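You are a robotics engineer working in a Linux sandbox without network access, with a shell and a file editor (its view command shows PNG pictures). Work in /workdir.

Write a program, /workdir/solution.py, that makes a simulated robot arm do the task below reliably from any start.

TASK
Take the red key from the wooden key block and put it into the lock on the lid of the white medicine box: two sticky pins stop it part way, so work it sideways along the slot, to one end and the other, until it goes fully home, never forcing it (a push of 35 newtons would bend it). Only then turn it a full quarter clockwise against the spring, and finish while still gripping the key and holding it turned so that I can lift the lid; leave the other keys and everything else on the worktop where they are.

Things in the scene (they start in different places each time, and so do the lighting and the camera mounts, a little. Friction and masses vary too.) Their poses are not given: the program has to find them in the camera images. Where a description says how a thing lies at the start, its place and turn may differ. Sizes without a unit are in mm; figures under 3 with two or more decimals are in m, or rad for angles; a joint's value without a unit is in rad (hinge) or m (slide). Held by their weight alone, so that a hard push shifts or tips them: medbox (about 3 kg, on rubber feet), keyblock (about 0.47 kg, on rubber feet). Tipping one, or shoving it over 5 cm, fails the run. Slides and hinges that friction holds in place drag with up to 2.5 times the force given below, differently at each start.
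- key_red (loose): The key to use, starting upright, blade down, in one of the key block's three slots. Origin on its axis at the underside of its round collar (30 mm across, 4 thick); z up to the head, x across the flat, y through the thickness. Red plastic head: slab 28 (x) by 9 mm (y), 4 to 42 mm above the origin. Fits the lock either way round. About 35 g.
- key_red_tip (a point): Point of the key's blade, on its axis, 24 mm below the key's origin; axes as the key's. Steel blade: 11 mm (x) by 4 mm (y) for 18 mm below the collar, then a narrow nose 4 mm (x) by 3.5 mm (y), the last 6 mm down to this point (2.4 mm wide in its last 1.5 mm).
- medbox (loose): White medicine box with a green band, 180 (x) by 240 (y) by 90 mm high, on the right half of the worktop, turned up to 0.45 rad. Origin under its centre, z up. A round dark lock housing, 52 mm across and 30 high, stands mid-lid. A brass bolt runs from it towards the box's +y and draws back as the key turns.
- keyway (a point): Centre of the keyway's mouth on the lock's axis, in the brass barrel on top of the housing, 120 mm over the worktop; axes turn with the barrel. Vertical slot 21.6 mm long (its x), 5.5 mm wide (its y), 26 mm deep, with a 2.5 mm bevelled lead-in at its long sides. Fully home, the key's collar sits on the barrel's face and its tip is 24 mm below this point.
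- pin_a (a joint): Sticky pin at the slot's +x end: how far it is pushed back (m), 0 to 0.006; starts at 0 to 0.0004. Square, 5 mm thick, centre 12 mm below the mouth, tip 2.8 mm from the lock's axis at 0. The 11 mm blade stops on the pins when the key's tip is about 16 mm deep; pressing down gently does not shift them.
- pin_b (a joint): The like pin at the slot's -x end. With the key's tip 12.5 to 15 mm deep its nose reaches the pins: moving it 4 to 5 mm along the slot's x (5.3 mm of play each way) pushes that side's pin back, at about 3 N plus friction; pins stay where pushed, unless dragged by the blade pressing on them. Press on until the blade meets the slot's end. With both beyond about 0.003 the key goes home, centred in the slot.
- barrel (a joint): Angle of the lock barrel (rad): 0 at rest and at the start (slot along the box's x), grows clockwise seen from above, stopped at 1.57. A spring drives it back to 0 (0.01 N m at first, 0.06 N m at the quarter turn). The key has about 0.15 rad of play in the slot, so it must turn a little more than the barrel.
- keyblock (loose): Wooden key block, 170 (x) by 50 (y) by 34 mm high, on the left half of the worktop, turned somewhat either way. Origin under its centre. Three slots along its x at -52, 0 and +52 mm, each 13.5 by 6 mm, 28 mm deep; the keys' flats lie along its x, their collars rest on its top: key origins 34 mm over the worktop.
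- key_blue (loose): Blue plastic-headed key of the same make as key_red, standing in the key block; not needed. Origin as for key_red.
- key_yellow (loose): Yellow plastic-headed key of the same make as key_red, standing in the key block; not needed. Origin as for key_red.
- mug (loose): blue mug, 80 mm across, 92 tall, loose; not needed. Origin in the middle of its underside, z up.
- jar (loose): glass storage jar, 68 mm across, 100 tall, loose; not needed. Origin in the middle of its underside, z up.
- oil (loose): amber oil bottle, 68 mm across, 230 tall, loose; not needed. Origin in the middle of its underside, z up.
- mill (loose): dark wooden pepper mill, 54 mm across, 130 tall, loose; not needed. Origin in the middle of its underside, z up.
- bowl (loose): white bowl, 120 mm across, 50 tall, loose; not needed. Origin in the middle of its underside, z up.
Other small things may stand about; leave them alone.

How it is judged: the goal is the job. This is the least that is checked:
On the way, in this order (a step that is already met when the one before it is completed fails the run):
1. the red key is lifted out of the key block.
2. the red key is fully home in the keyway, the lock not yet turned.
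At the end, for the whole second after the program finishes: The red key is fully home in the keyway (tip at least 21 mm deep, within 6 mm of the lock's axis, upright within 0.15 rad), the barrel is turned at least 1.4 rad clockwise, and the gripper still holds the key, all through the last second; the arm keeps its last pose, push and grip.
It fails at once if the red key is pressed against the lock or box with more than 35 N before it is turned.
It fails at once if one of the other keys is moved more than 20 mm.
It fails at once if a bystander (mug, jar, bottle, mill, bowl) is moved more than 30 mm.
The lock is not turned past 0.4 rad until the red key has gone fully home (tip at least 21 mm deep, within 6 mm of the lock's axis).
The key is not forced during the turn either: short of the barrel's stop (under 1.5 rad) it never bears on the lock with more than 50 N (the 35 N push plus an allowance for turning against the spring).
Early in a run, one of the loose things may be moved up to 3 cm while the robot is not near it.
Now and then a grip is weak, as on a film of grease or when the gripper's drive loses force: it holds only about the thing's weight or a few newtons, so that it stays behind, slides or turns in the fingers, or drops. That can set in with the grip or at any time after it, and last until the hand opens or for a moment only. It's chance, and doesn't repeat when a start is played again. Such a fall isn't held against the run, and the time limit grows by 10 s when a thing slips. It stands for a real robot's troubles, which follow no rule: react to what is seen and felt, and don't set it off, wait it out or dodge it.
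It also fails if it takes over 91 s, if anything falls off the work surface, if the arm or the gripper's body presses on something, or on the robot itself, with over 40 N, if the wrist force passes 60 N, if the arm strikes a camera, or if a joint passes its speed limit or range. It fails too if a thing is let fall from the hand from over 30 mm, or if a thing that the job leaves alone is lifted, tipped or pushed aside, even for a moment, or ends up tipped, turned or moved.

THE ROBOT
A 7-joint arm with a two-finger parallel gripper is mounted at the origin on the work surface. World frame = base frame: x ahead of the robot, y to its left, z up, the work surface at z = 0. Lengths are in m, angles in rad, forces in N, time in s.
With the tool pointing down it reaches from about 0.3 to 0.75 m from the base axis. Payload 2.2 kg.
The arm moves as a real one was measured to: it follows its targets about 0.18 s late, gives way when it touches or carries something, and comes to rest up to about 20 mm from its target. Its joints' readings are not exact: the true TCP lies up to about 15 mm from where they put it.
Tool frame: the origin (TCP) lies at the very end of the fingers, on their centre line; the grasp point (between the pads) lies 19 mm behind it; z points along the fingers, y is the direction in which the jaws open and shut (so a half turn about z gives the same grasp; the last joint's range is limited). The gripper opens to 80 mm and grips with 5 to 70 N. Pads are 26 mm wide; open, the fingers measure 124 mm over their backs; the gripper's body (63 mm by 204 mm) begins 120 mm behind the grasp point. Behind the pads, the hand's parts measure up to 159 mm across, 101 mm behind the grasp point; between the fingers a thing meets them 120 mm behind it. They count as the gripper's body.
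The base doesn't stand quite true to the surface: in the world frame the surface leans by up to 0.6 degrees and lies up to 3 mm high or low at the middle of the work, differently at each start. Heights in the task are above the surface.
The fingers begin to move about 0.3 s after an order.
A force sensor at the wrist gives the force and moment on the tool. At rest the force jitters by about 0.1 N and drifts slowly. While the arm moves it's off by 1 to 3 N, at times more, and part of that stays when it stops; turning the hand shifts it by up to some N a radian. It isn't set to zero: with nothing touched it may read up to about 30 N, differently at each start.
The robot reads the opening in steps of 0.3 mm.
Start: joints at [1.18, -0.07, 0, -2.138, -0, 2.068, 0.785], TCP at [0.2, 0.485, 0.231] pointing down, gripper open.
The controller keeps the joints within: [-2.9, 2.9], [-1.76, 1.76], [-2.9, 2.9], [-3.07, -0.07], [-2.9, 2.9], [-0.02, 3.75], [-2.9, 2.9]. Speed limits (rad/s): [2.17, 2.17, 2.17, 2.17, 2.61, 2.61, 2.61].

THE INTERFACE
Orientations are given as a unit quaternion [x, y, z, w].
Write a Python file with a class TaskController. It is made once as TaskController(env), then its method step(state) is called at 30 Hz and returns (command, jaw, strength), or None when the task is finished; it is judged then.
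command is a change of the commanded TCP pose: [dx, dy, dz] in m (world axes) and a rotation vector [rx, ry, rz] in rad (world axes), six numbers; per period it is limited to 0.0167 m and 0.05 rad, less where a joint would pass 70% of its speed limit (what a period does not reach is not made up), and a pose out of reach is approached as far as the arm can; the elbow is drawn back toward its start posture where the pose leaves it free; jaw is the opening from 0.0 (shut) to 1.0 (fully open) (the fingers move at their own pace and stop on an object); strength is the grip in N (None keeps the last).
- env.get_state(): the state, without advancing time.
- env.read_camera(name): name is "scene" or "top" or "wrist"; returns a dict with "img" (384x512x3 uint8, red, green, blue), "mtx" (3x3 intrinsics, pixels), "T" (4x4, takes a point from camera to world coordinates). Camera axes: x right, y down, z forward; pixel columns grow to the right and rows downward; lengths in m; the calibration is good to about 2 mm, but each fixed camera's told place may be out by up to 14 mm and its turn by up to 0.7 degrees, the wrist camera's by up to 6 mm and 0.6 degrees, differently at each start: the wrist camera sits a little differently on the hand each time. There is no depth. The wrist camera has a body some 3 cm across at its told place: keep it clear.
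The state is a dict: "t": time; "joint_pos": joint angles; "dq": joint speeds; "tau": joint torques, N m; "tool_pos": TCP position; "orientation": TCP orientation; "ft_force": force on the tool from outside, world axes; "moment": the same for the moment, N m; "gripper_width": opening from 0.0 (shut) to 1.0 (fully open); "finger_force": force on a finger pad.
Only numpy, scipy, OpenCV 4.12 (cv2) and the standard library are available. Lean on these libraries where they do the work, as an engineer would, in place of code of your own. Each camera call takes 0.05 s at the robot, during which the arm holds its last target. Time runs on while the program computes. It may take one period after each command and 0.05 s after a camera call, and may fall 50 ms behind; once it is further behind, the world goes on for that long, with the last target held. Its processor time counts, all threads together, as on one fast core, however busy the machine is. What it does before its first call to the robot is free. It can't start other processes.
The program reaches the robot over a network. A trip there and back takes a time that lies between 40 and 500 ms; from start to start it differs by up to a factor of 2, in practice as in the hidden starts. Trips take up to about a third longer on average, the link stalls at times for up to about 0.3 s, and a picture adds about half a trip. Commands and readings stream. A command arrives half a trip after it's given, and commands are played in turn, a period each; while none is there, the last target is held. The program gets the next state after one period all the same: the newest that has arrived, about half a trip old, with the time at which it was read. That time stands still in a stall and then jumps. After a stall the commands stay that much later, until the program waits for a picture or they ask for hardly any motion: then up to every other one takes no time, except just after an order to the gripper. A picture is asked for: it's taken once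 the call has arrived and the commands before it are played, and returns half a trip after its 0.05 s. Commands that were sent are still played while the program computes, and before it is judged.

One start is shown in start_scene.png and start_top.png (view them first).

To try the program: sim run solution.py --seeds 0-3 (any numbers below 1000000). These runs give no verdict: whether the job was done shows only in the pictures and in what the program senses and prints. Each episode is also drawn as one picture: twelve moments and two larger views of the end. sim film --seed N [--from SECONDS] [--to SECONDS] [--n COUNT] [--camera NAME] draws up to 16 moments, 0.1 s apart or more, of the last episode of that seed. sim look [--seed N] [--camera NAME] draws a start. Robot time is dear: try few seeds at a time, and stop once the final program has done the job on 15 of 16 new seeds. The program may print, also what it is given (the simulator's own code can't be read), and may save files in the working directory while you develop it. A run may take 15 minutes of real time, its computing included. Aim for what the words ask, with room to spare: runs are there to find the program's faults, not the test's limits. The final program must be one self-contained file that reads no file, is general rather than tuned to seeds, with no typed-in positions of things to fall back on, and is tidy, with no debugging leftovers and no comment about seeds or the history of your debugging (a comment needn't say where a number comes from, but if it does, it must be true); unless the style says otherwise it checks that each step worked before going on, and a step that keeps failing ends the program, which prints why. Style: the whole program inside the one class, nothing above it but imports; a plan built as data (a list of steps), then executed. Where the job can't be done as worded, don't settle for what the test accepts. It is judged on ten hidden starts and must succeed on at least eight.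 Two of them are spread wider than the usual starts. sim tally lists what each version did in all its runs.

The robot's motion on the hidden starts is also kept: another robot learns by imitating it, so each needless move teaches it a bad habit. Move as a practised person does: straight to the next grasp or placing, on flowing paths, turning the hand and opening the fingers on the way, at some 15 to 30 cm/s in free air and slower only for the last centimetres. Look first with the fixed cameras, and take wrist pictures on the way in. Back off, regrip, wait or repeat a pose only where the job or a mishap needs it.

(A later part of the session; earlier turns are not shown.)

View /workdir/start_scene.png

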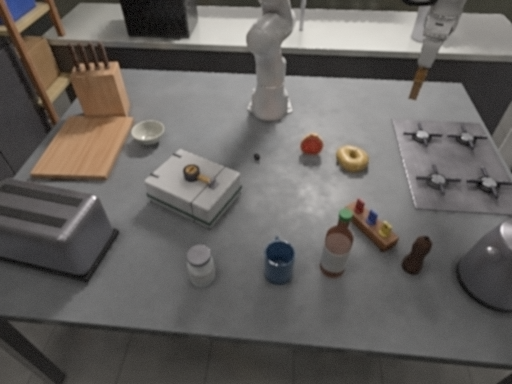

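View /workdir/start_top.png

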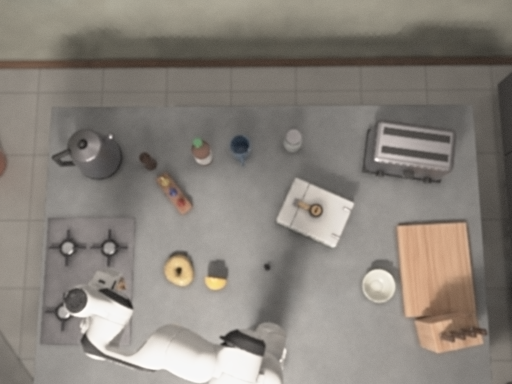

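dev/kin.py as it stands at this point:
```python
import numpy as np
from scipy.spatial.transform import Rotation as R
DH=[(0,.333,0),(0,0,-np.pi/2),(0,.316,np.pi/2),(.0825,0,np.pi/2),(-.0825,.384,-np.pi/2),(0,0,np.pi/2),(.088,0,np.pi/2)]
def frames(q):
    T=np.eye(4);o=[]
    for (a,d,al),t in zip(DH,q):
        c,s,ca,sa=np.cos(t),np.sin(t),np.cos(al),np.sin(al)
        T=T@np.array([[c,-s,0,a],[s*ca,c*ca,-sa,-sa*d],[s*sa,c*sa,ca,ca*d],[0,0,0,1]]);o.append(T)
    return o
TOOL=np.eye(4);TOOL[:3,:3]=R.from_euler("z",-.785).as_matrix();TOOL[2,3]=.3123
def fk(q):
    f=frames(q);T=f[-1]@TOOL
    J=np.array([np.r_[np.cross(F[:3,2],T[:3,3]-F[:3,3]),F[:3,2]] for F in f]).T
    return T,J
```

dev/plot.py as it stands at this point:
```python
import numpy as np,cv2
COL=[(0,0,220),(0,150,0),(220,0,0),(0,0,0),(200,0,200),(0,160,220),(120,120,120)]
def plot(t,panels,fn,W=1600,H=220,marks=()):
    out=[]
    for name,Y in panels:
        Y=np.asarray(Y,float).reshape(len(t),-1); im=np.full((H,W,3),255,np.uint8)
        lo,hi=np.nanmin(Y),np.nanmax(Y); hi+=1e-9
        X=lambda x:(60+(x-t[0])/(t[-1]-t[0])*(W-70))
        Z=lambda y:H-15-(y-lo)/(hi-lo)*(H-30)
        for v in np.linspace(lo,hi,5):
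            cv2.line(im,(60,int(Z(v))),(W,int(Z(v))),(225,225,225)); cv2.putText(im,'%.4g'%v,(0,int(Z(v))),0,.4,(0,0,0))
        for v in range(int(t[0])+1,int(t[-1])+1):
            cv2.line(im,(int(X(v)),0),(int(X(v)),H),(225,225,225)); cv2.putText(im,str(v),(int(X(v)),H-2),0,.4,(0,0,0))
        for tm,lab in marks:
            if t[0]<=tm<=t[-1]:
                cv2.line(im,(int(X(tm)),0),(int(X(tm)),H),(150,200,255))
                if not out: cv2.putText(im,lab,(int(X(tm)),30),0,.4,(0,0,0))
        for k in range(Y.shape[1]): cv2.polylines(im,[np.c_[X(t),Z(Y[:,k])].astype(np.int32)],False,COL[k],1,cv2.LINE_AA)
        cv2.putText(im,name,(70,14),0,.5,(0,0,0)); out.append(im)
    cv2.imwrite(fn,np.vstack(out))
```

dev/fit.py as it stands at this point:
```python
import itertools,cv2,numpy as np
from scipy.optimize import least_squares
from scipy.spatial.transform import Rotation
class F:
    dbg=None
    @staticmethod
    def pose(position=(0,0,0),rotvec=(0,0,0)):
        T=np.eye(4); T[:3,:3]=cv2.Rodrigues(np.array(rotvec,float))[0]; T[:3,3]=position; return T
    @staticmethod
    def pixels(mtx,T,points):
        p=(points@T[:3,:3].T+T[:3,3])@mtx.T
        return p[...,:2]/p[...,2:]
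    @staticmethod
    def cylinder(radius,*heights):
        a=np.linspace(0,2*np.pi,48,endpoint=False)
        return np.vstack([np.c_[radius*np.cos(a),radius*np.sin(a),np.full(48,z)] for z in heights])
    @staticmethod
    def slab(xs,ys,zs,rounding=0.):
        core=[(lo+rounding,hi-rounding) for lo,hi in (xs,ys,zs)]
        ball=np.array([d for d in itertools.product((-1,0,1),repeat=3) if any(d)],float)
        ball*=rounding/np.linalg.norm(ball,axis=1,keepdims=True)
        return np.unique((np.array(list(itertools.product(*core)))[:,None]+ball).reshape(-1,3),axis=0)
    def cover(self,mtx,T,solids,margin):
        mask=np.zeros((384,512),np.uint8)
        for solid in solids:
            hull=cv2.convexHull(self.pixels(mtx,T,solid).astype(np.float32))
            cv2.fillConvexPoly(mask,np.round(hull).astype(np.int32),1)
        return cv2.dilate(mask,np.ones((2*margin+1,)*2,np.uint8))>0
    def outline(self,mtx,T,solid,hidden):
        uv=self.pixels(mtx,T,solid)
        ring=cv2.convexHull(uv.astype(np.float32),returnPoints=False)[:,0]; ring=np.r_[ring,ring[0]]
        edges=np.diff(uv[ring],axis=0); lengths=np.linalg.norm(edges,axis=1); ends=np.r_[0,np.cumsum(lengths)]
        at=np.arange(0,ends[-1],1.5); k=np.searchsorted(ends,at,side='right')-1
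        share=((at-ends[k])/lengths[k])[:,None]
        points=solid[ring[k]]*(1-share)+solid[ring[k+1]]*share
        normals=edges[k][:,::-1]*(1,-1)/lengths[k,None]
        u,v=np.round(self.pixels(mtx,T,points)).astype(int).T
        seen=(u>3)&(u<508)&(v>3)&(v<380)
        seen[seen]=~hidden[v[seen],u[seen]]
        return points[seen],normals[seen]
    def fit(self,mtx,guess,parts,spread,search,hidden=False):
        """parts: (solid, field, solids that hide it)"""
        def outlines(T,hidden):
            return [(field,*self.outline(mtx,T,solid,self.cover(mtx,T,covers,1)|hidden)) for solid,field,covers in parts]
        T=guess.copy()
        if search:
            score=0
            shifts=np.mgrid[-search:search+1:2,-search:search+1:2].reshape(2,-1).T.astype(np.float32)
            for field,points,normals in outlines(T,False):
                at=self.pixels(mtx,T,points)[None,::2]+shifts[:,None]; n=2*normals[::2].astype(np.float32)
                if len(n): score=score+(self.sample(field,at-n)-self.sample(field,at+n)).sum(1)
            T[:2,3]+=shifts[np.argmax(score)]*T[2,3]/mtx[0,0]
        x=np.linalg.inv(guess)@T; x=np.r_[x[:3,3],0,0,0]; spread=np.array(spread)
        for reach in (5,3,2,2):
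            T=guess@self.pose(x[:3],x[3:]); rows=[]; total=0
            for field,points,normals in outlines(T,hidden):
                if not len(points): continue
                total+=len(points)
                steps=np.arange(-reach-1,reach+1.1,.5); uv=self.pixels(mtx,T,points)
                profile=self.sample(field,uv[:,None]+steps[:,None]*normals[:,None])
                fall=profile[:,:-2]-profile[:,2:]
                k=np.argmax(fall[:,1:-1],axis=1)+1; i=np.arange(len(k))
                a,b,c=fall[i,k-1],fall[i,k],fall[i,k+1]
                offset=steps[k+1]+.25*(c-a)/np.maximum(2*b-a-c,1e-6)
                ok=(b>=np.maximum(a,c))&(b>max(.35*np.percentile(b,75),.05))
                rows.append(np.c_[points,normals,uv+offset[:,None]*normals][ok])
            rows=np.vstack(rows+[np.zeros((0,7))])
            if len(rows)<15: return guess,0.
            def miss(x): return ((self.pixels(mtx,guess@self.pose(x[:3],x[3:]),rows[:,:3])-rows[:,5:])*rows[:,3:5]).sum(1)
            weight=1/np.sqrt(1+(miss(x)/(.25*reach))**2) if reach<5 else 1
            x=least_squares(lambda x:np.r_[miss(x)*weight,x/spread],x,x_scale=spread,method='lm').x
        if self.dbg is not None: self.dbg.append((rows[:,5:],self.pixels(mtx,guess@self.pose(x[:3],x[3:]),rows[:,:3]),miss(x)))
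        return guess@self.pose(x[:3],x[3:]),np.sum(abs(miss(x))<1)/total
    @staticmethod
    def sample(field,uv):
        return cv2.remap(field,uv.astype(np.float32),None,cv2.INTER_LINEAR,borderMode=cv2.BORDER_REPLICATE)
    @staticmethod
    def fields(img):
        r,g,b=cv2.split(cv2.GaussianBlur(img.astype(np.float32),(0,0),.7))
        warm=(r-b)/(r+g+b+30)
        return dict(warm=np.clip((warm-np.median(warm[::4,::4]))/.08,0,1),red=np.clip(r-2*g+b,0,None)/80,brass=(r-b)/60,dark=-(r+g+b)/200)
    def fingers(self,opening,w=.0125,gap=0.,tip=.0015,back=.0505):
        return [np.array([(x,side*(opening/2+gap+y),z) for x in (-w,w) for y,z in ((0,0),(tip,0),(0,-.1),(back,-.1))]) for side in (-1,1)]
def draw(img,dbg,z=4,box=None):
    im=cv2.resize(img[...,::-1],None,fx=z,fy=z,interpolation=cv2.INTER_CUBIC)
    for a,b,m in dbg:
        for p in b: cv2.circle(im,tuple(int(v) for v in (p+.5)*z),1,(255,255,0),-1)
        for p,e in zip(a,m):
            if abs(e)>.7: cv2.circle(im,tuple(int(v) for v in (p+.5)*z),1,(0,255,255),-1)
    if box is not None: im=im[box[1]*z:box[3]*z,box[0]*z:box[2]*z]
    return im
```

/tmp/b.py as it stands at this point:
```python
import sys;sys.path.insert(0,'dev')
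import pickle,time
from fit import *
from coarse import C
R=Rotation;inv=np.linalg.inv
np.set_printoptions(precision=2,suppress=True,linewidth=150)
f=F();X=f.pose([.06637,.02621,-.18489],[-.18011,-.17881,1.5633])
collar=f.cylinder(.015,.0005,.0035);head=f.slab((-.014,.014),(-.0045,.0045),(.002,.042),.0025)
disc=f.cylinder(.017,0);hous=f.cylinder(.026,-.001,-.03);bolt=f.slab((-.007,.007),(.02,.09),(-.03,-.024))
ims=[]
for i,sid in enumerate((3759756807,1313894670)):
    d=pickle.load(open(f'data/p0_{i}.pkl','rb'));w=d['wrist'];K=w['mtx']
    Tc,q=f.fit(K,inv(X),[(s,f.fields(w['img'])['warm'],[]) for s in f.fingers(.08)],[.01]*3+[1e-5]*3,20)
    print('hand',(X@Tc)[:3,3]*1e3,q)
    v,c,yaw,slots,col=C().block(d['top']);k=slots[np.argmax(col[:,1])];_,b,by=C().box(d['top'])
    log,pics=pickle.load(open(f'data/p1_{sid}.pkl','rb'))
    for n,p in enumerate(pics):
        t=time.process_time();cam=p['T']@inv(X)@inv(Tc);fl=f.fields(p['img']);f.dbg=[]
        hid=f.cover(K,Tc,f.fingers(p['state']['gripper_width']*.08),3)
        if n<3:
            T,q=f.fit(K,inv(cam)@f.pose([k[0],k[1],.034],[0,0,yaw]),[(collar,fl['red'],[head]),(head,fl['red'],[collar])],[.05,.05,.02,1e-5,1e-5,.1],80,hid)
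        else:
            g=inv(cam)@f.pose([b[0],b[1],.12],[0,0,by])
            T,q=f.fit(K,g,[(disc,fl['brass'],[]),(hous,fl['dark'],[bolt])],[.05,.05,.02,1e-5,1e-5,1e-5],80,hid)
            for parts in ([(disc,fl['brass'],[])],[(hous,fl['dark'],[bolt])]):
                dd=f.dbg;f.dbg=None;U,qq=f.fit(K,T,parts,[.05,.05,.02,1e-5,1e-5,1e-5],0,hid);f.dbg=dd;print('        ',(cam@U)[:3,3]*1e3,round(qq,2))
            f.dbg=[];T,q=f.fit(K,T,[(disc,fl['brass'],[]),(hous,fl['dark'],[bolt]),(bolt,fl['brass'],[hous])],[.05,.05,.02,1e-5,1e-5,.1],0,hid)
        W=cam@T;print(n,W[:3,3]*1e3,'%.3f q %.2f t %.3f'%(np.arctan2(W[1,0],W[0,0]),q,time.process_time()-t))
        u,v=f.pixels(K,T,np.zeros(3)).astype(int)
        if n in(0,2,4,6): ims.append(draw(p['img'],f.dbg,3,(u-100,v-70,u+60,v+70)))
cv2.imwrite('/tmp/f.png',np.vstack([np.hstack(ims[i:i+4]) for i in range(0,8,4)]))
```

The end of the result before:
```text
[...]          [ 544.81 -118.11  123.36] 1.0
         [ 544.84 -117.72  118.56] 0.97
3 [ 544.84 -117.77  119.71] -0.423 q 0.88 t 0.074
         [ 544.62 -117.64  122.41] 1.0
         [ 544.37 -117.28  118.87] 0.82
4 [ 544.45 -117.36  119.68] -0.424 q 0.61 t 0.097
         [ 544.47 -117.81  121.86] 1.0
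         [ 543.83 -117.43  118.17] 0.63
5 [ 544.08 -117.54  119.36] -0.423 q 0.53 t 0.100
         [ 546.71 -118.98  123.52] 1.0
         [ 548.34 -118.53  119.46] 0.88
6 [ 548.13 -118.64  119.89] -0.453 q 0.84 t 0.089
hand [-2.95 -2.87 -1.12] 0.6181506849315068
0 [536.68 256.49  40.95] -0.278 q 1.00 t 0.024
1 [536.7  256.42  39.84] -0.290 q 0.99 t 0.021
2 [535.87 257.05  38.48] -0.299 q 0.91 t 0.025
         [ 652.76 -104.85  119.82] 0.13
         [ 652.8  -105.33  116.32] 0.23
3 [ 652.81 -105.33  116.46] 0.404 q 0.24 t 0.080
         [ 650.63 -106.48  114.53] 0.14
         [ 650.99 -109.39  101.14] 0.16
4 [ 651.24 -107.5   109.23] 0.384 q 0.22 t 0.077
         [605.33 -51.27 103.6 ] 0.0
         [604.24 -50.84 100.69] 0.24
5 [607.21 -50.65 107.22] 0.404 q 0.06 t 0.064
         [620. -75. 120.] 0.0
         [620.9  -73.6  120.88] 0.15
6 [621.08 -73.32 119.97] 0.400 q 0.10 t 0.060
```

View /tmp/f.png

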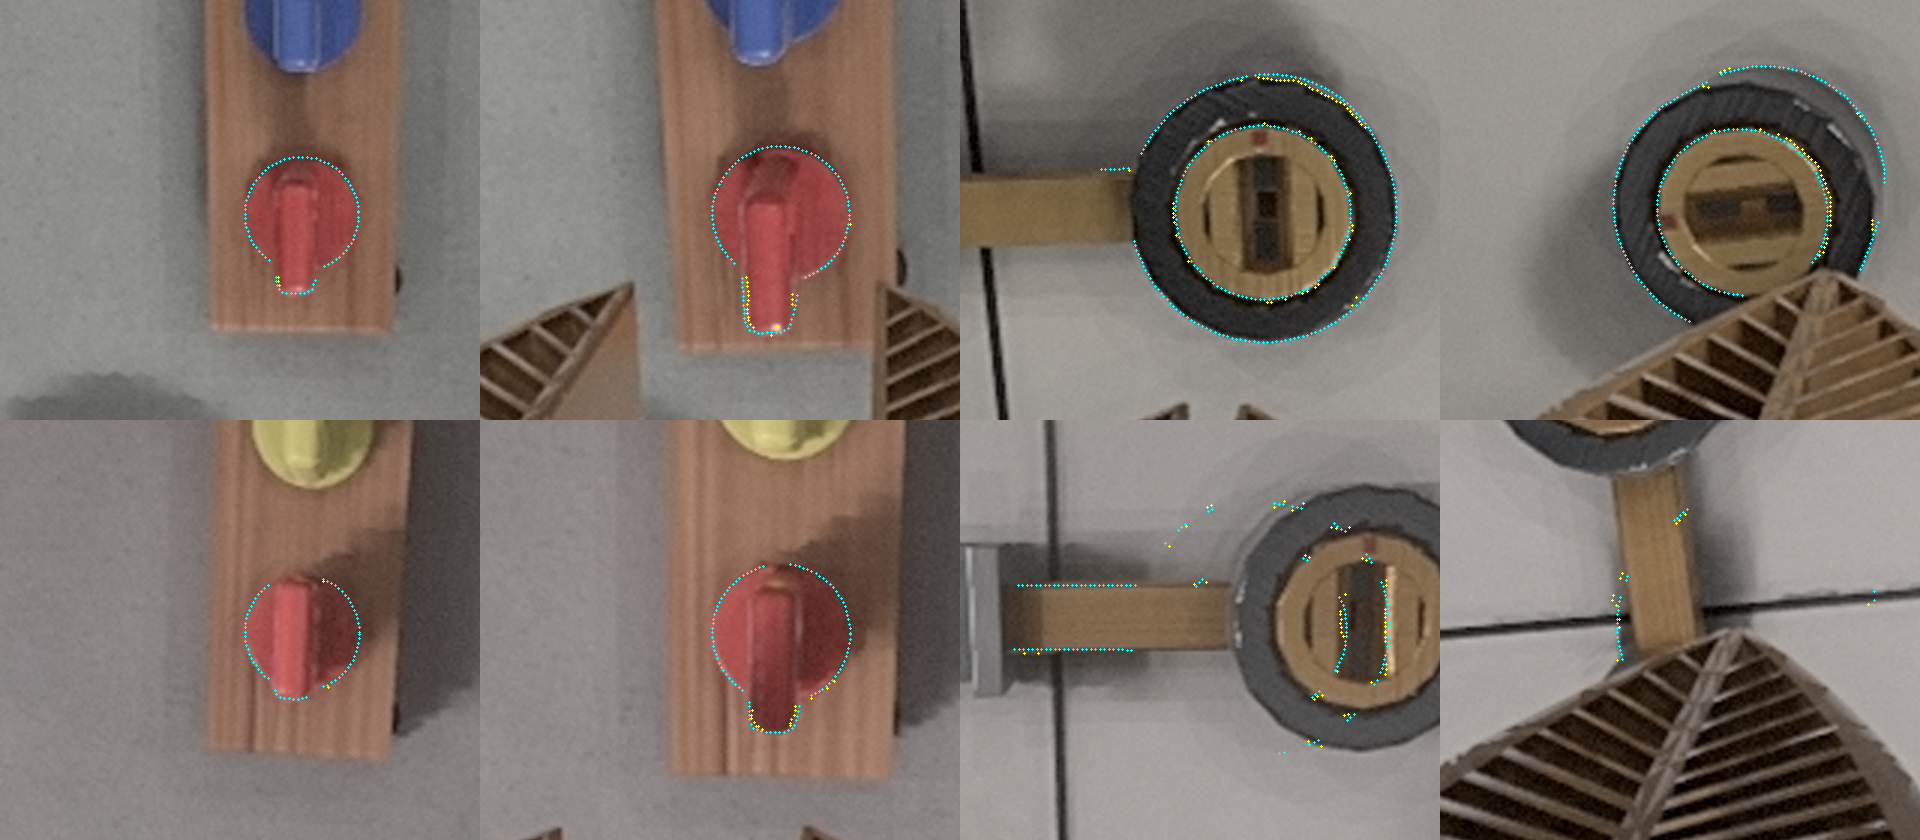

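```bash
cd /workdir; python3 - <<'E'
s=open('dev/fit.py').read()
a=s.index("            score=0\n");b=s.index("        x=np.linalg.inv(guess)@T")
s=s[:a]+"""            score=0
            for field,points,normals in outlines(T,False):
                uv=self.pixels(mtx,T,points); low=uv.min(0).astype(int)-4; high=uv.max(0).astype(int)+5
                stencil=np.zeros((high-low)[::-1],np.float32)
                for sign in (1,-1):
                    u,v=np.round(uv-2*sign*normals-low).astype(int).T
                    np.add.at(stencil,(v,u),sign)
                window=cv2.warpAffine(field,np.float32([[1,0,search-low[0]],[0,1,search-low[1]]]),tuple(high-low+2*search),borderMode=cv2.BORDER_REPLICATE)
                score=score+cv2.matchTemplate(window,stencil,cv2.TM_CCORR)
            T[:2,3]+=(np.array(cv2.minMaxLoc(score)[3])-search)*T[2,3]/mtx[0,0]
"""+s[b:]
s=s.replace("dark=-(r+g+b)/200","dark=-(r+g+b)/200,bright=(r+g+b)/200,disc=(2*r-b)/150")
open('dev/fit.py','w').write(s)
s=open('/tmp/b.py').read()
s=s.replace(",80,hid",",150,hid").replace("ims=[]","ims=[];lid=f.slab((-.09,.09),(-.12,.12),(-.06,-.03),.004)")
s=s.replace("[(hous,fl['dark'],[bolt])]):","[(disc,fl['disc'],[])],[(hous,fl['dark'],[bolt])],[(lid,fl['bright'],[])]):")
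s=s.replace("U,qq=f.fit(K,T,parts,[.05,.05,.02,1e-5,1e-5,1e-5]","U,qq=f.fit(K,T,parts,[.05,.05,.02]+([.01,.01,.1] if parts[0][0] is lid else [1e-5]*3)")
s=s.replace("(bolt,fl['brass'],[hous])],[.05,.05,.02,1e-5,1e-5,.1]","(bolt,fl['brass'],[hous]),(lid,fl['bright'],[])],[.05,.05,.02,.01,.01,.1]")
s=s.replace("if n in(0,2,4,6): ims.append(draw(p['img'],f.dbg,3,(u-100,v-70,u+60,v+70)))","if n in(3,5): ims.append(draw(p['img'],f.dbg,2))").replace("ims[i:i+4]) for i in range(0,8,4)","ims[i:i+2]) for i in range(0,4,2)")
open('/tmp/b.py','w').write(s)
E
python3 /tmp/b.py
```

View /tmp/f.png

```text
hand [-2.93  3.84 -5.82] 0.7003484320557491
0 [456.09 290.21  39.05] 0.252 q 1.00 t 0.019
1 [456.1  290.14  38.62] 0.271 q 0.99 t 0.017
2 [455.11 290.36  38.35] 0.234 q 0.82 t 0.016
         [ 544.82 -118.03  122.54] 1.0
         [ 544.68 -117.97  121.1 ] 1.0
         [ 544.86 -117.74  118.73] 0.97
         [ 543.55 -119.66  119.93] 0.63
3 [ 544.79 -117.86  119.86] -0.448 q 0.52 t 0.101
         [ 544.69 -117.74  122.98] 1.0
         [ 544.43 -117.53  120.93] 1.0
         [ 544.31 -117.21  118.37] 0.84
         [ 545.01 -117.16  121.71] 0.94
4 [ 544.42 -117.52  121.61] -0.434 q 0.71 t 0.069
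         [ 544.46 -117.81  121.77] 1.0
         [ 544.09 -117.6   120.11] 1.0
         [ 543.83 -117.43  118.16] 0.64
         [ 542.98 -119.41  119.84] 0.44
5 [ 544.09 -117.56  119.45] -0.450 q 0.41 t 0.102
         [ 546.65 -119.02  123.62] 1.0
         [ 547.29 -118.72  121.48] 1.0
         [ 548.33 -118.54  119.46] 0.88
         [ 547.35 -119.76  121.28] 0.71
6 [ 547.7  -118.65  120.98] -0.438 q 0.70 t 0.103
hand [-2.94 -2.86 -1.1 ] 0.6147260273972602
0 [536.66 256.52  40.31] -0.275 q 1.00 t 0.017
1 [536.65 256.45  39.57] -0.291 q 0.99 t 0.016
2 [535.94 256.99  39.17] -0.282 q 0.92 t 0.016
         [ 661.64 -122.88  124.27] 1.0
         [ 661.63 -123.45  121.17] 0.98
         [ 661.69 -123.78  121.43] 0.83
         [ 661.28 -122.6   122.84] 0.74
3 [ 661.59 -123.18  123.1 ] 0.402 q 0.73 t 0.116
         [ 661.6  -122.33  124.15] 1.0
         [ 661.52 -122.86  121.86] 1.0
         [ 661.57 -123.13  121.88] 0.84
         [ 661.4  -122.41  122.98] 0.75
4 [ 661.57 -122.67  123.  ] 0.402 q 0.67 t 0.106
         [ 661.4  -122.51  124.03] 1.0
         [ 661.09 -123.02  121.73] 1.0
         [ 661.17 -123.3   121.69] 0.88
         [ 661.25 -121.67  122.37] 0.85
5 [ 661.35 -122.85  122.8 ] 0.402 q 0.75 t 0.110
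         [ 661.57 -121.55  125.06] 1.0
         [ 662.17 -121.2   122.47] 1.0
         [ 662.54 -121.35  121.25] 0.71
         [ 661.51 -121.19  123.66] 0.94
6 [ 661.79 -121.44  123.69] 0.401 q 0.80 t 0.106
```

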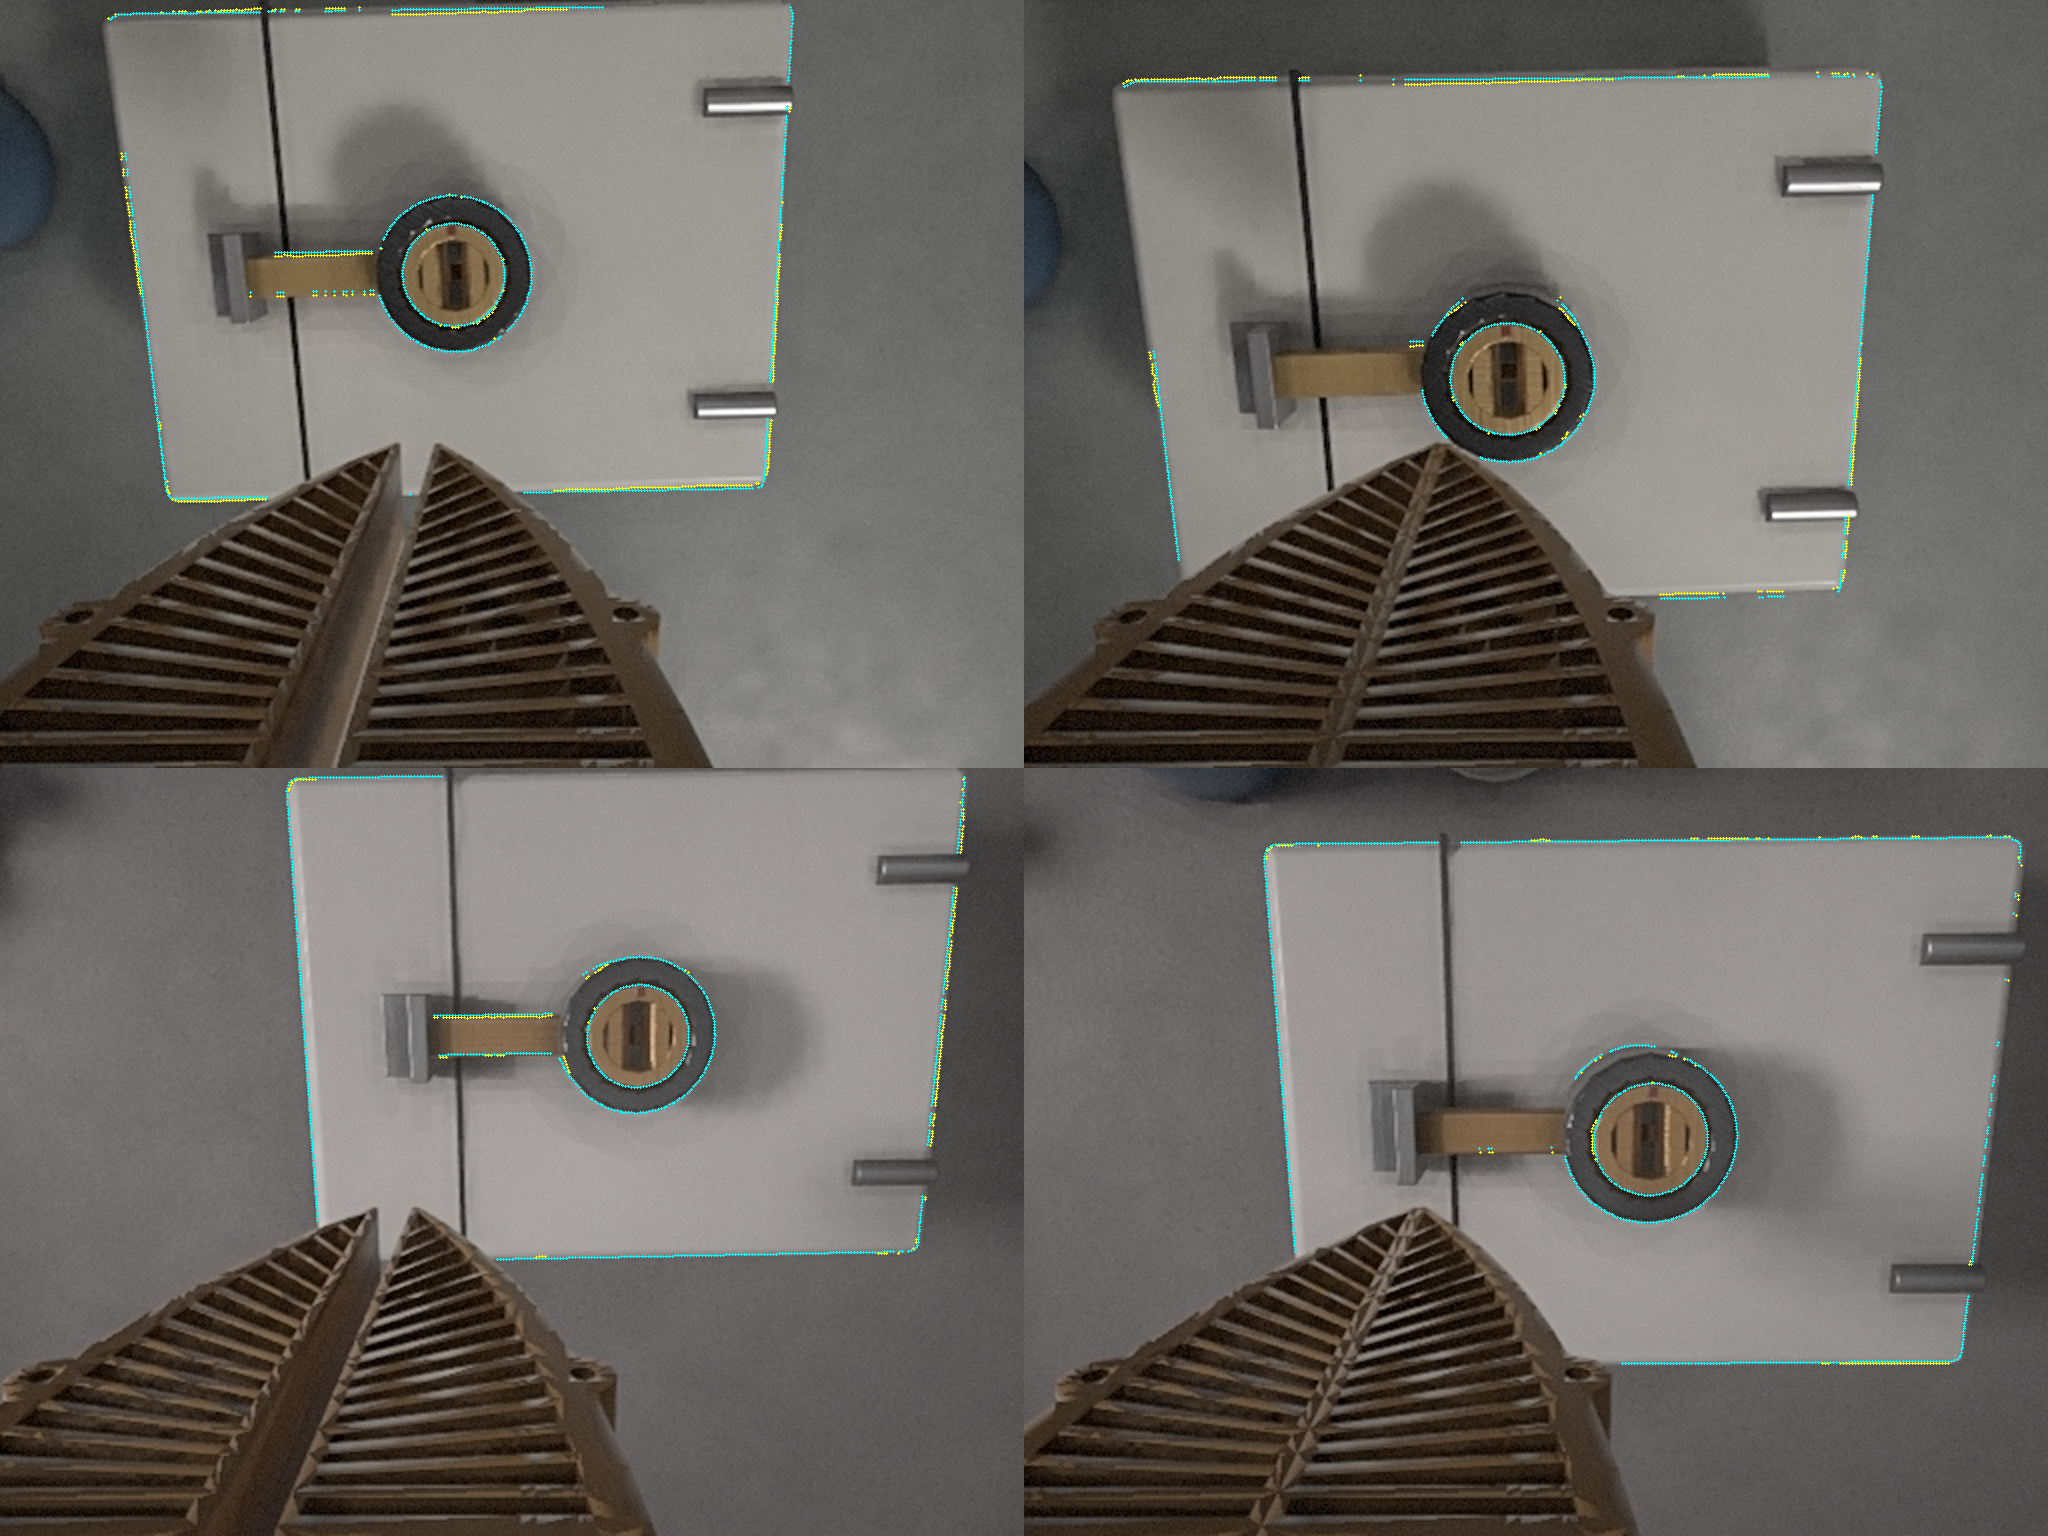

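```bash
cd /workdir; cat > solution.py <<'E'
import itertools
from collections import Counter, deque

import cv2
import numpy as np
from scipy.optimize import least_squares
from scipy.spatial.transform import Rotation


class TaskController:
    """Takes the red key from its block, works it past the lock's pins, turns it and holds it.

    Poses are 4x4 matrices in the frame of the arm's own readings. The steps of the plan are
    generators: each sets a reference pose and a push, and yields once per control period.
    """

    class Setback(Exception):
        """A step's check failed."""

    RATE = 30

    # The arm: link parameters (a, d, alpha), and its springs, dampers and friction as measured.
    LINKS = ((0, .333, 0), (0, 0, -np.pi / 2), (0, .316, np.pi / 2), (.0825, 0, np.pi / 2),
             (-.0825, .384, -np.pi / 2), (0, 0, np.pi / 2), (.088, 0, np.pi / 2))
    START_JOINTS = (1.18, -.07, 0, -2.138, 0, 2.068, .785)
    JOINT_SPEEDS = np.array([2.17, 2.17, 2.17, 2.17, 2.61, 2.61, 2.61])
    JOINT_SPRINGS, FLANGE_SPRINGS = np.diag([40, 30, 50, 25, 35, 25, 10]), np.diag([400] * 3 + [15] * 3)
    JOINT_DAMPERS, FLANGE_DAMPERS = np.diag([4, 6, 5, 5, 3, 2, 1]), np.diag([37] * 3 + [2] * 3)
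    JOINT_FRICTION = np.array([1., 1.18, .75, 1., .8, .57, .5])
    SAG = np.array([0, 3.5, 3.5, 2.6, 0, .5, 0])
    ELBOW_RETURN = .025
    P = dict(share=.9, eps=.0015, lead=.3, ki=1.2, smooth=.35, damp=.9, ke=1.)

    def start_arm(self):
        self.joints = np.array(self.START_JOINTS, float)
        self.commanded = self.kinematics(self.joints)[0]
        self.reference = self.pose(self.state["tool_pos"], Rotation.from_quat(self.state["orientation"]).as_rotvec())
        self.history = deque([self.reference] * 40, maxlen=40)
        self.lag = 8
        self.slip_sense = np.zeros(7)
        self.trim = np.zeros(6)
        self.push = np.zeros(3)
        self.steered = np.eye(3)

    @staticmethod
    def pose(position=(0, 0, 0), rotvec=(0, 0, 0)):
        T = np.eye(4)
        T[:3, :3] = cv2.Rodrigues(np.array(rotvec, float))[0]
        T[:3, 3] = position
        return T

    @staticmethod
    def gap(a, b):
        """The shift and turn, in world axes, that take pose b to pose a."""
        return np.r_[a[:3, 3] - b[:3, 3], Rotation.from_matrix(a[:3, :3] @ b[:3, :3].T).as_rotvec()]

    def moved(self, T, change):
        result = self.pose(T[:3, 3] + change[:3], change[3:])
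        result[:3, :3] = result[:3, :3] @ T[:3, :3]
        return result

    def kinematics(self, joints):
        """The TCP pose and the Jacobians of the TCP and of the flange."""
        T, axes, origins = np.eye(4), [], []
        for (a, d, alpha), angle in zip(self.LINKS, joints):
            T = T @ self.pose((a, 0, 0), (alpha, 0, 0)) @ self.pose((0, 0, d), (0, 0, angle))
            axes.append(T[:3, 2])
            origins.append(T[:3, 3])
        tool, flange = T @ self.pose((0, 0, .3123), (0, 0, -.785)), T @ self.pose((0, 0, .107))
        return tool, *(np.hstack([np.cross(axes, end[:3, 3] - origins), axes]).T for end in (tool, flange))

    @property
    def hand(self):
        return self.pose(self.state["tool_pos"], Rotation.from_quat(self.state["orientation"]).as_rotvec())

    def servo(self):
        """The command that makes the soft, sticky arm follow the reference and give the push."""
        P = self.P
        tool, jacobian, flange = self.kinematics(self.joints)
        inverse = np.linalg.pinv(jacobian)
        springs = self.JOINT_SPRINGS + flange.T @ self.FLANGE_SPRINGS @ flange
        dampers = self.JOINT_DAMPERS + flange.T @ self.FLANGE_DAMPERS @ flange
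        elbow = (np.eye(7) - inverse @ jacobian)[:, 2] * -self.joints[2] * self.ELBOW_RETURN
        velocity = self.gap(self.reference, self.history[-1]) * self.RATE
        self.history.append(self.reference)
        error = self.gap(self.history[-1 - self.lag], self.hand)
        error[:3] = self.steered @ error[:3]
        rates = inverse @ velocity + elbow * self.RATE

        wanted = np.clip((P['lead'] * rates + P['ke']*inverse @ error) / P['eps'], -1, 1)
        self.slip_sense += P['smooth'] * (wanted - self.slip_sense)
        recent = self.gap(self.reference, self.history[-4 - self.lag])
        trust = 1 / (1 + (np.linalg.norm(recent[:3]) / .02) ** 2 + (np.linalg.norm(recent[3:]) / .05) ** 2)
        limit = np.array([.005] * 3 + [.02] * 3)
        self.trim = np.clip(self.trim + trust * P['ki'] / self.RATE * np.clip(error, -limit / 2, limit / 2), -limit, limit)

        torque = (self.SAG * flange[2] + P['share'] * self.JOINT_FRICTION * self.slip_sense
                  + P['damp'] * dampers @ rates + jacobian[:3].T @ self.push)
        target = self.moved(self.reference, jacobian @ np.linalg.solve(springs, torque) + self.trim)
        command = self.gap(target, self.commanded)
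        command /= max(1, np.linalg.norm(command[:3]) / .016, np.linalg.norm(command[3:]) / .049,
                       np.max(abs(inverse @ command + elbow) * self.RATE / (.66 * self.JOINT_SPEEDS)))
        self.commanded = self.moved(self.commanded, command)
        self.joints = self.joints + inverse @ self.gap(self.commanded, tool) + elbow
        return command
E
cat > dev/armsim.py <<'E'
import sys;sys.path[:0]=['dev','.']
import numpy as np,kin
from kin import *
from collections import deque
Kq=np.array([40,30,50,25,35,25,10.]);Dq=np.array([4,6,5,5,3,2,1.]);Kx=np.r_[[400]*3,[15]*3];Dx=np.r_[[37]*3,[2]*3]
M_=[4.97,.65,3.23,3.59,1.23,1.67,1.9];C_=[(0,0,-.05),(0,-.03,0),(.028,.039,-.066),(-.053,.104,.027),(-.012,.041,-.038),(.06,-.014,-.01),(0,0,.13)]
class Arm:
    def __init__(s,q,fr=1,delay=7):
        s.q=q.copy();s.qc=q.copy();s.dq=np.zeros(7);s.T=fk(q)[0];s.f=np.array([1.13,1.18,.8,1.,.8,.57,.5])*fr;s.Q=deque([np.zeros(6)]*delay);s.ext=lambda p,v:np.zeros(3);s.F=np.zeros(3)
    def state(s):
        T=fk(s.q)[0];return dict(tool_pos=T[:3,3],orientation=R.from_matrix(T[:3,:3]).as_quat(),joint_pos=s.q.copy(),ft_force=s.F)
    def step(s,c):
        s.Q.append(c);c=s.Q.popleft();s.T[:3,3]+=c[:3];s.T[:3,:3]=R.from_rotvec(c[3:]).as_matrix()@s.T[:3,:3];q0=s.qc.copy()
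        for it in range(2):
            T,J=fk(s.qc);Ji=np.linalg.pinv(J);s.qc=s.qc+Ji@np.r_[s.T[:3,3]-T[:3,3],R.from_matrix(s.T[:3,:3]@T[:3,:3].T).as_rotvec()]
            if it==0: s.qc-=(np.eye(7)-Ji@J)[:,2]*s.qc[2]*.025
        fr=frames(s.q);M=np.eye(7)*.1
        for i in range(7):
            c=fr[i][:3,:3]@C_[i]+fr[i][:3,3];Jv=np.zeros((3,7));Jw=np.zeros((3,7))
            for j in range(i+1): Jv[:,j]=np.cross(fr[j][:3,2],c-fr[j][:3,3]);Jw[:,j]=fr[j][:3,2]
            M+=M_[i]*(Jv.T@Jv+.004*Jw.T@Jw)
        T,Jt=fk(s.q);J=Jt.copy();J[:3]+=np.cross(J[3:].T,-T[:3,2]*.2053).T
        K=np.diag(Kq)+J.T@(Kx[:,None]*J);D=np.diag(Dq)+J.T@(Dx[:,None]*J);h=1/240;qs=s.q.copy()
        A=M+h*D;b0=np.array([0,3.5,3.5,2.6,0,.5,0])*J[2]
        for k in range(8):
            s.F=s.ext(T[:3,3]+Jt[:3]@(s.q-qs),Jt[:3]@s.dq)
            b=M@s.dq+h*(K@(q0+(s.qc-q0)*(k+1)/8-s.q)-b0+Jt[:3].T@s.F);v=s.dq
            for it in range(5):
                for j in range(7):
                    r=b[j]-A[j]@v+A[j,j]*v[j];v[j]=np.sign(r)*max(abs(r)-h*s.f[j],0)/A[j,j]
            s.q=s.q+h*v
def trial(P,fr=1,delay=7,lag=8,fn=None):
    from solution import TaskController as TC
    c=TC.__new__(TC);c.P=dict(TC.P,**P);a=Arm(np.array(TC.START_JOINTS,float),fr,delay);c.state=a.state();c.start_arm();c.lag=lag
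    L=[];sc=[]
    def go(d,T,lin=False,score=False):
        r0=c.reference;n=int(T*30);d=np.array(d,float)
        for k in range(1,n+1):
            u=k/n;u=u if lin else u**3*(10-15*u+6*u*u)
            c.reference=c.moved(r0,d*u);c.state=a.state();a.step(c.servo())
            L.append(np.r_[c.gap(c.hand,c.history[-2-delay]),c.gap(c.commanded,c.reference)]);sc.append(score)
    go([.35,-.2,-.08,0,0,-1],2.2);go([.02,-.02,-.085,0,0,0],1.);go([0,0,-.025,0,0,0],.8,1,1);go([0]*6,.6,1,1);go([0,0,.12,0,0,0],1.1,0,1)
    go([0,-.45,.02,0,0,-.3],2.2);go([.03,.02,-.03,0,0,0],.9);go([0]*6,.3,1,1);go([0,0,-.022,0,0,0],1.2,1,1);go([0,0,.0015,0,0,0],.3,0,1)
    go([.005,0,0,0,0,0],.7,0,1);go([0]*6,.3,1,1);go([-.01,0,0,0,0,0],1,0,1);go([0]*6,.3,1,1);go([.005,0,0,0,0,0],.7,0,1);go([0,0,-.01,0,0,0],.7,1,1);go([0]*6,2,1,1)
    L=np.array(L);sc=np.array(sc,bool)
    if fn:
        from plot import plot
        plot(np.arange(len(L))/30,[('err',(L[:,:3]*1e3).clip(-5,5)),('rot',L[:,3:6].clip(-.03,.03)),('cmd',(L[:,6:9]*1e3).clip(-20,20)),('cmdr',L[:,9:].clip(-.06,.06))],fn)
    e=L[sc,:3]*1e3;return np.r_[np.sqrt((e**2).mean(0)),abs(e).max(0),abs(np.diff(L[sc,6:9],axis=0)).sum()*1e3].round(2)
if __name__=='__main__':
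    from multiprocessing import Pool
    cases=[{},dict(ki=0),dict(ki=.6),dict(eps=.003),dict(eps=.003,lead=.6),dict(ke=.5),dict(ke=0),dict(share=.75),dict(share=1),dict(damp=.5),dict(share=0),dict(smooth=.6)]
    for p,r in zip(cases,Pool(4).starmap(trial,[(p,1,7,8,'/tmp/pl0.png' if not p else None) for p in cases])): print(p,r)
E
time OMP_NUM_THREADS=1 python3 dev/armsim.py
```

View /tmp/pl0.png

```text
{} [  0.79   0.76   2.3    2.24   2.4    9.16 265.69]
{'ki': 0} [  0.64   0.7    2.42   1.87   2.87  10.32 229.18]
{'ki': 0.6} [  0.7    0.74   2.29   2.06   2.63   9.35 255.17]
{'eps': 0.003} [  0.85   0.77   2.35   2.4    2.44   9.24 246.49]
{'eps': 0.003, 'lead': 0.6} [  0.78   0.76   2.28   2.22   2.53   9.05 226.25]
{'ke': 0.5} [  0.78   0.76   2.28   2.22   2.53   9.05 226.25]
{'ke': 0} [  0.89   0.85   2.45   2.     2.7    9.86 172.3 ]
{'share': 0.75} [  1.03   0.89   2.58   3.     2.74  10.9  215.58]
{'share': 1} [  0.88   0.71   2.23   2.58   2.43   8.59 312.24]
{'damp': 0.5} [  0.98   0.66   3.41   3.09   2.18  16.13 235.54]
{'share': 0} [  2.77   1.75   4.09   6.97   4.92  17.52 102.97]
{'smooth': 0.6} [  0.68   0.75   2.26   2.06   2.42   9.38 289.45]

real	0m5.372s
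user	0m19.975s
sys	0m0.160s
```

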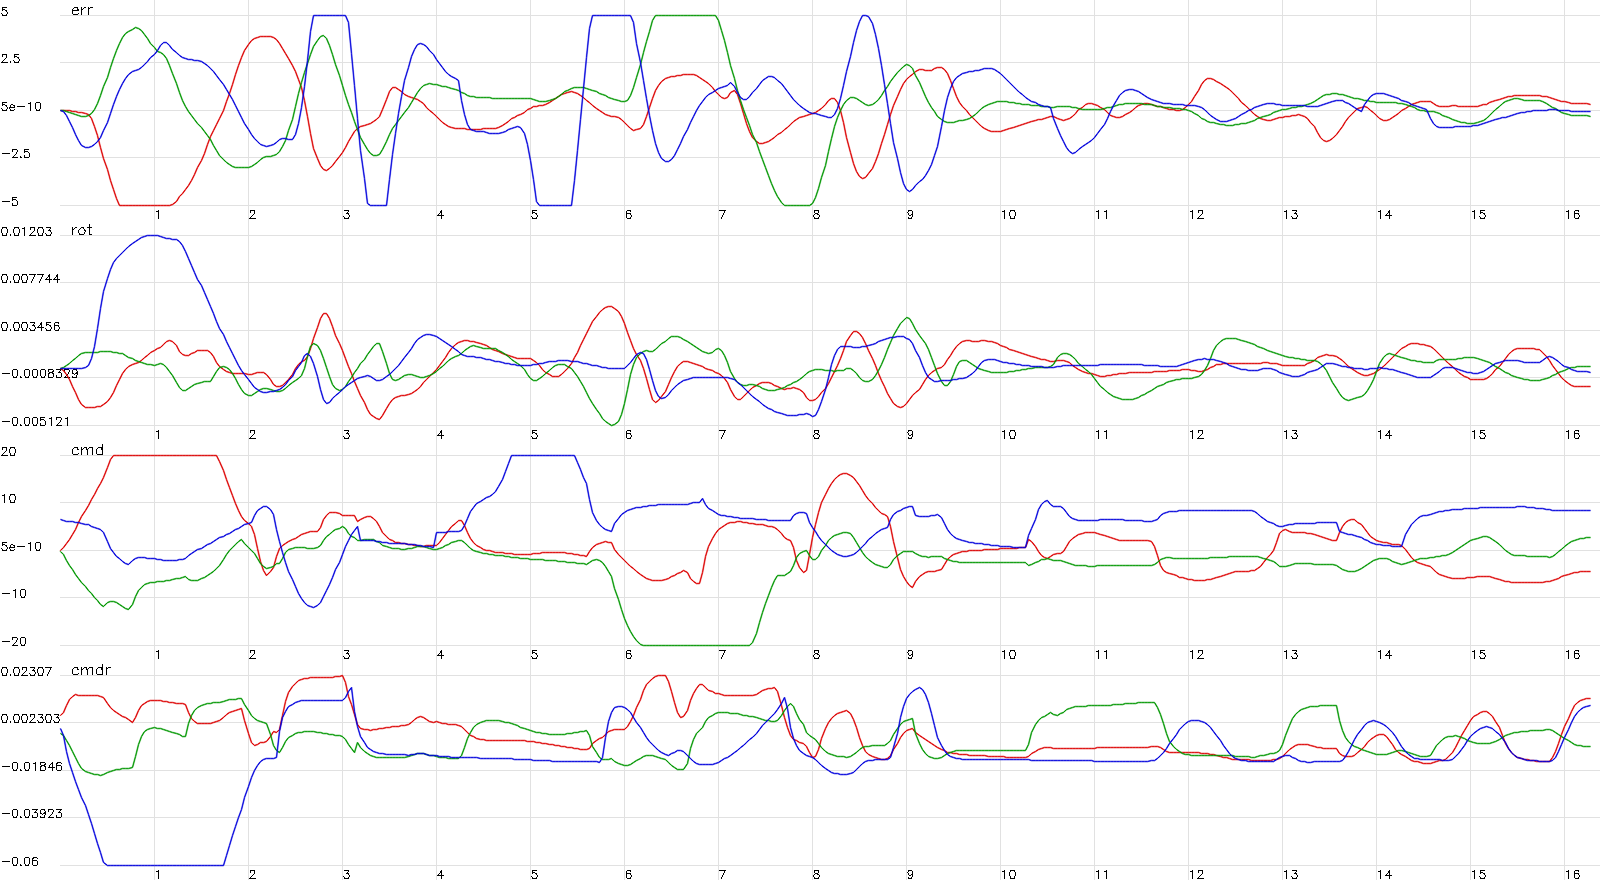

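```bash
cd /workdir; python3 - <<'E'
s=open('solution.py').read()
s=s.replace("P = dict(share=.9, eps=.0015, lead=.3, ki=1.2, smooth=.35, damp=.9, ke=1.)","JOINT_INERTIAS, FLANGE_INERTIAS = np.diag([.45, .8, .45, .2, .1, .1, .1]), np.diag([4.] * 3 + [.01] * 3)\n    P = dict(share=.9, eps=.003, lead=.6, ki=.7, smooth=.5, damp=1, ke=1., m=1)")
s=s.replace("        self.slip_sense = np.zeros(7)\n","        self.slip_sense = np.zeros(7)\n        self.rates = np.zeros(7)\n")
s=s.replace("elbow * self.RATE\n\n","elbow * self.RATE\n        speeding = np.clip((rates - self.rates) * self.RATE / 2, -2, 2)\n        self.rates += (rates - self.rates) / 2\n        inertias = self.JOINT_INERTIAS + flange.T @ self.FLANGE_INERTIAS @ flange\n\n")
s=s.replace("dampers @ rates +","dampers @ rates + P['m'] * inertias @ speeding +")
open('solution.py','w').write(s)
s=open('dev/armsim.py').read()
a=s.index("    cases=")
s=s[:a]+"""    cases=[({},1,7),({},1.15,7),({},.85,7),({},1,5),({},1,11),(dict(m=.6),1,7),(dict(m=1.3),1,7),(dict(ki=0),1,7),(dict(ki=1.5),1,7),(dict(eps=.006,lead=1.2),1,7),(dict(eps=.006,lead=1.2),.85,7),(dict(eps=.006,lead=1.2),1.15,7)]
    for p,r in zip(cases,Pool(4).starmap(trial,[(*p,8,'/tmp/pl0.png' if not i else None) for i,p in enumerate(cases)])): print(p,r)
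"""
open('dev/armsim.py','w').write(s)
E
OMP_NUM_THREADS=1 python3 dev/armsim.py
```

View /tmp/pl0.png

```text
({}, 1, 7) [  0.4    0.48   1.03   1.29   1.63   3.88 229.38]
({}, 1.15, 7) [  0.96   0.67   1.19   2.33   2.     4.56 251.38]
({}, 0.85, 7) [  0.44   0.34   1.11   1.48   1.08   4.92 248.54]
({}, 1, 5) [  0.38   0.48   1.1    1.04   1.68   4.07 277.59]
({}, 1, 11) [  0.63   0.5    1.39   1.83   1.39   4.45 284.03]
({'m': 0.6}, 1, 7) [  0.41   0.59   1.46   1.12   1.79   5.36 216.99]
({'m': 1.3}, 1, 7) [  0.5    0.48   0.85   1.69   1.61   3.22 244.8 ]
({'ki': 0}, 1, 7) [  0.34   0.52   0.98   1.09   1.49   3.52 219.35]
({'ki': 1.5}, 1, 7) [  0.49   0.53   1.16   1.52   1.58   4.22 239.66]
({'eps': 0.006, 'lead': 1.2}, 1, 7) [  0.41   0.49   1.06   1.32   1.68   3.92 207.64]
({'eps': 0.006, 'lead': 1.2}, 0.85, 7) [  0.51   0.38   1.17   1.51   1.13   5.08 219.76]
({'eps': 0.006, 'lead': 1.2}, 1.15, 7) [  0.96   0.75   1.21   2.34   2.14   4.58 216.11]
```

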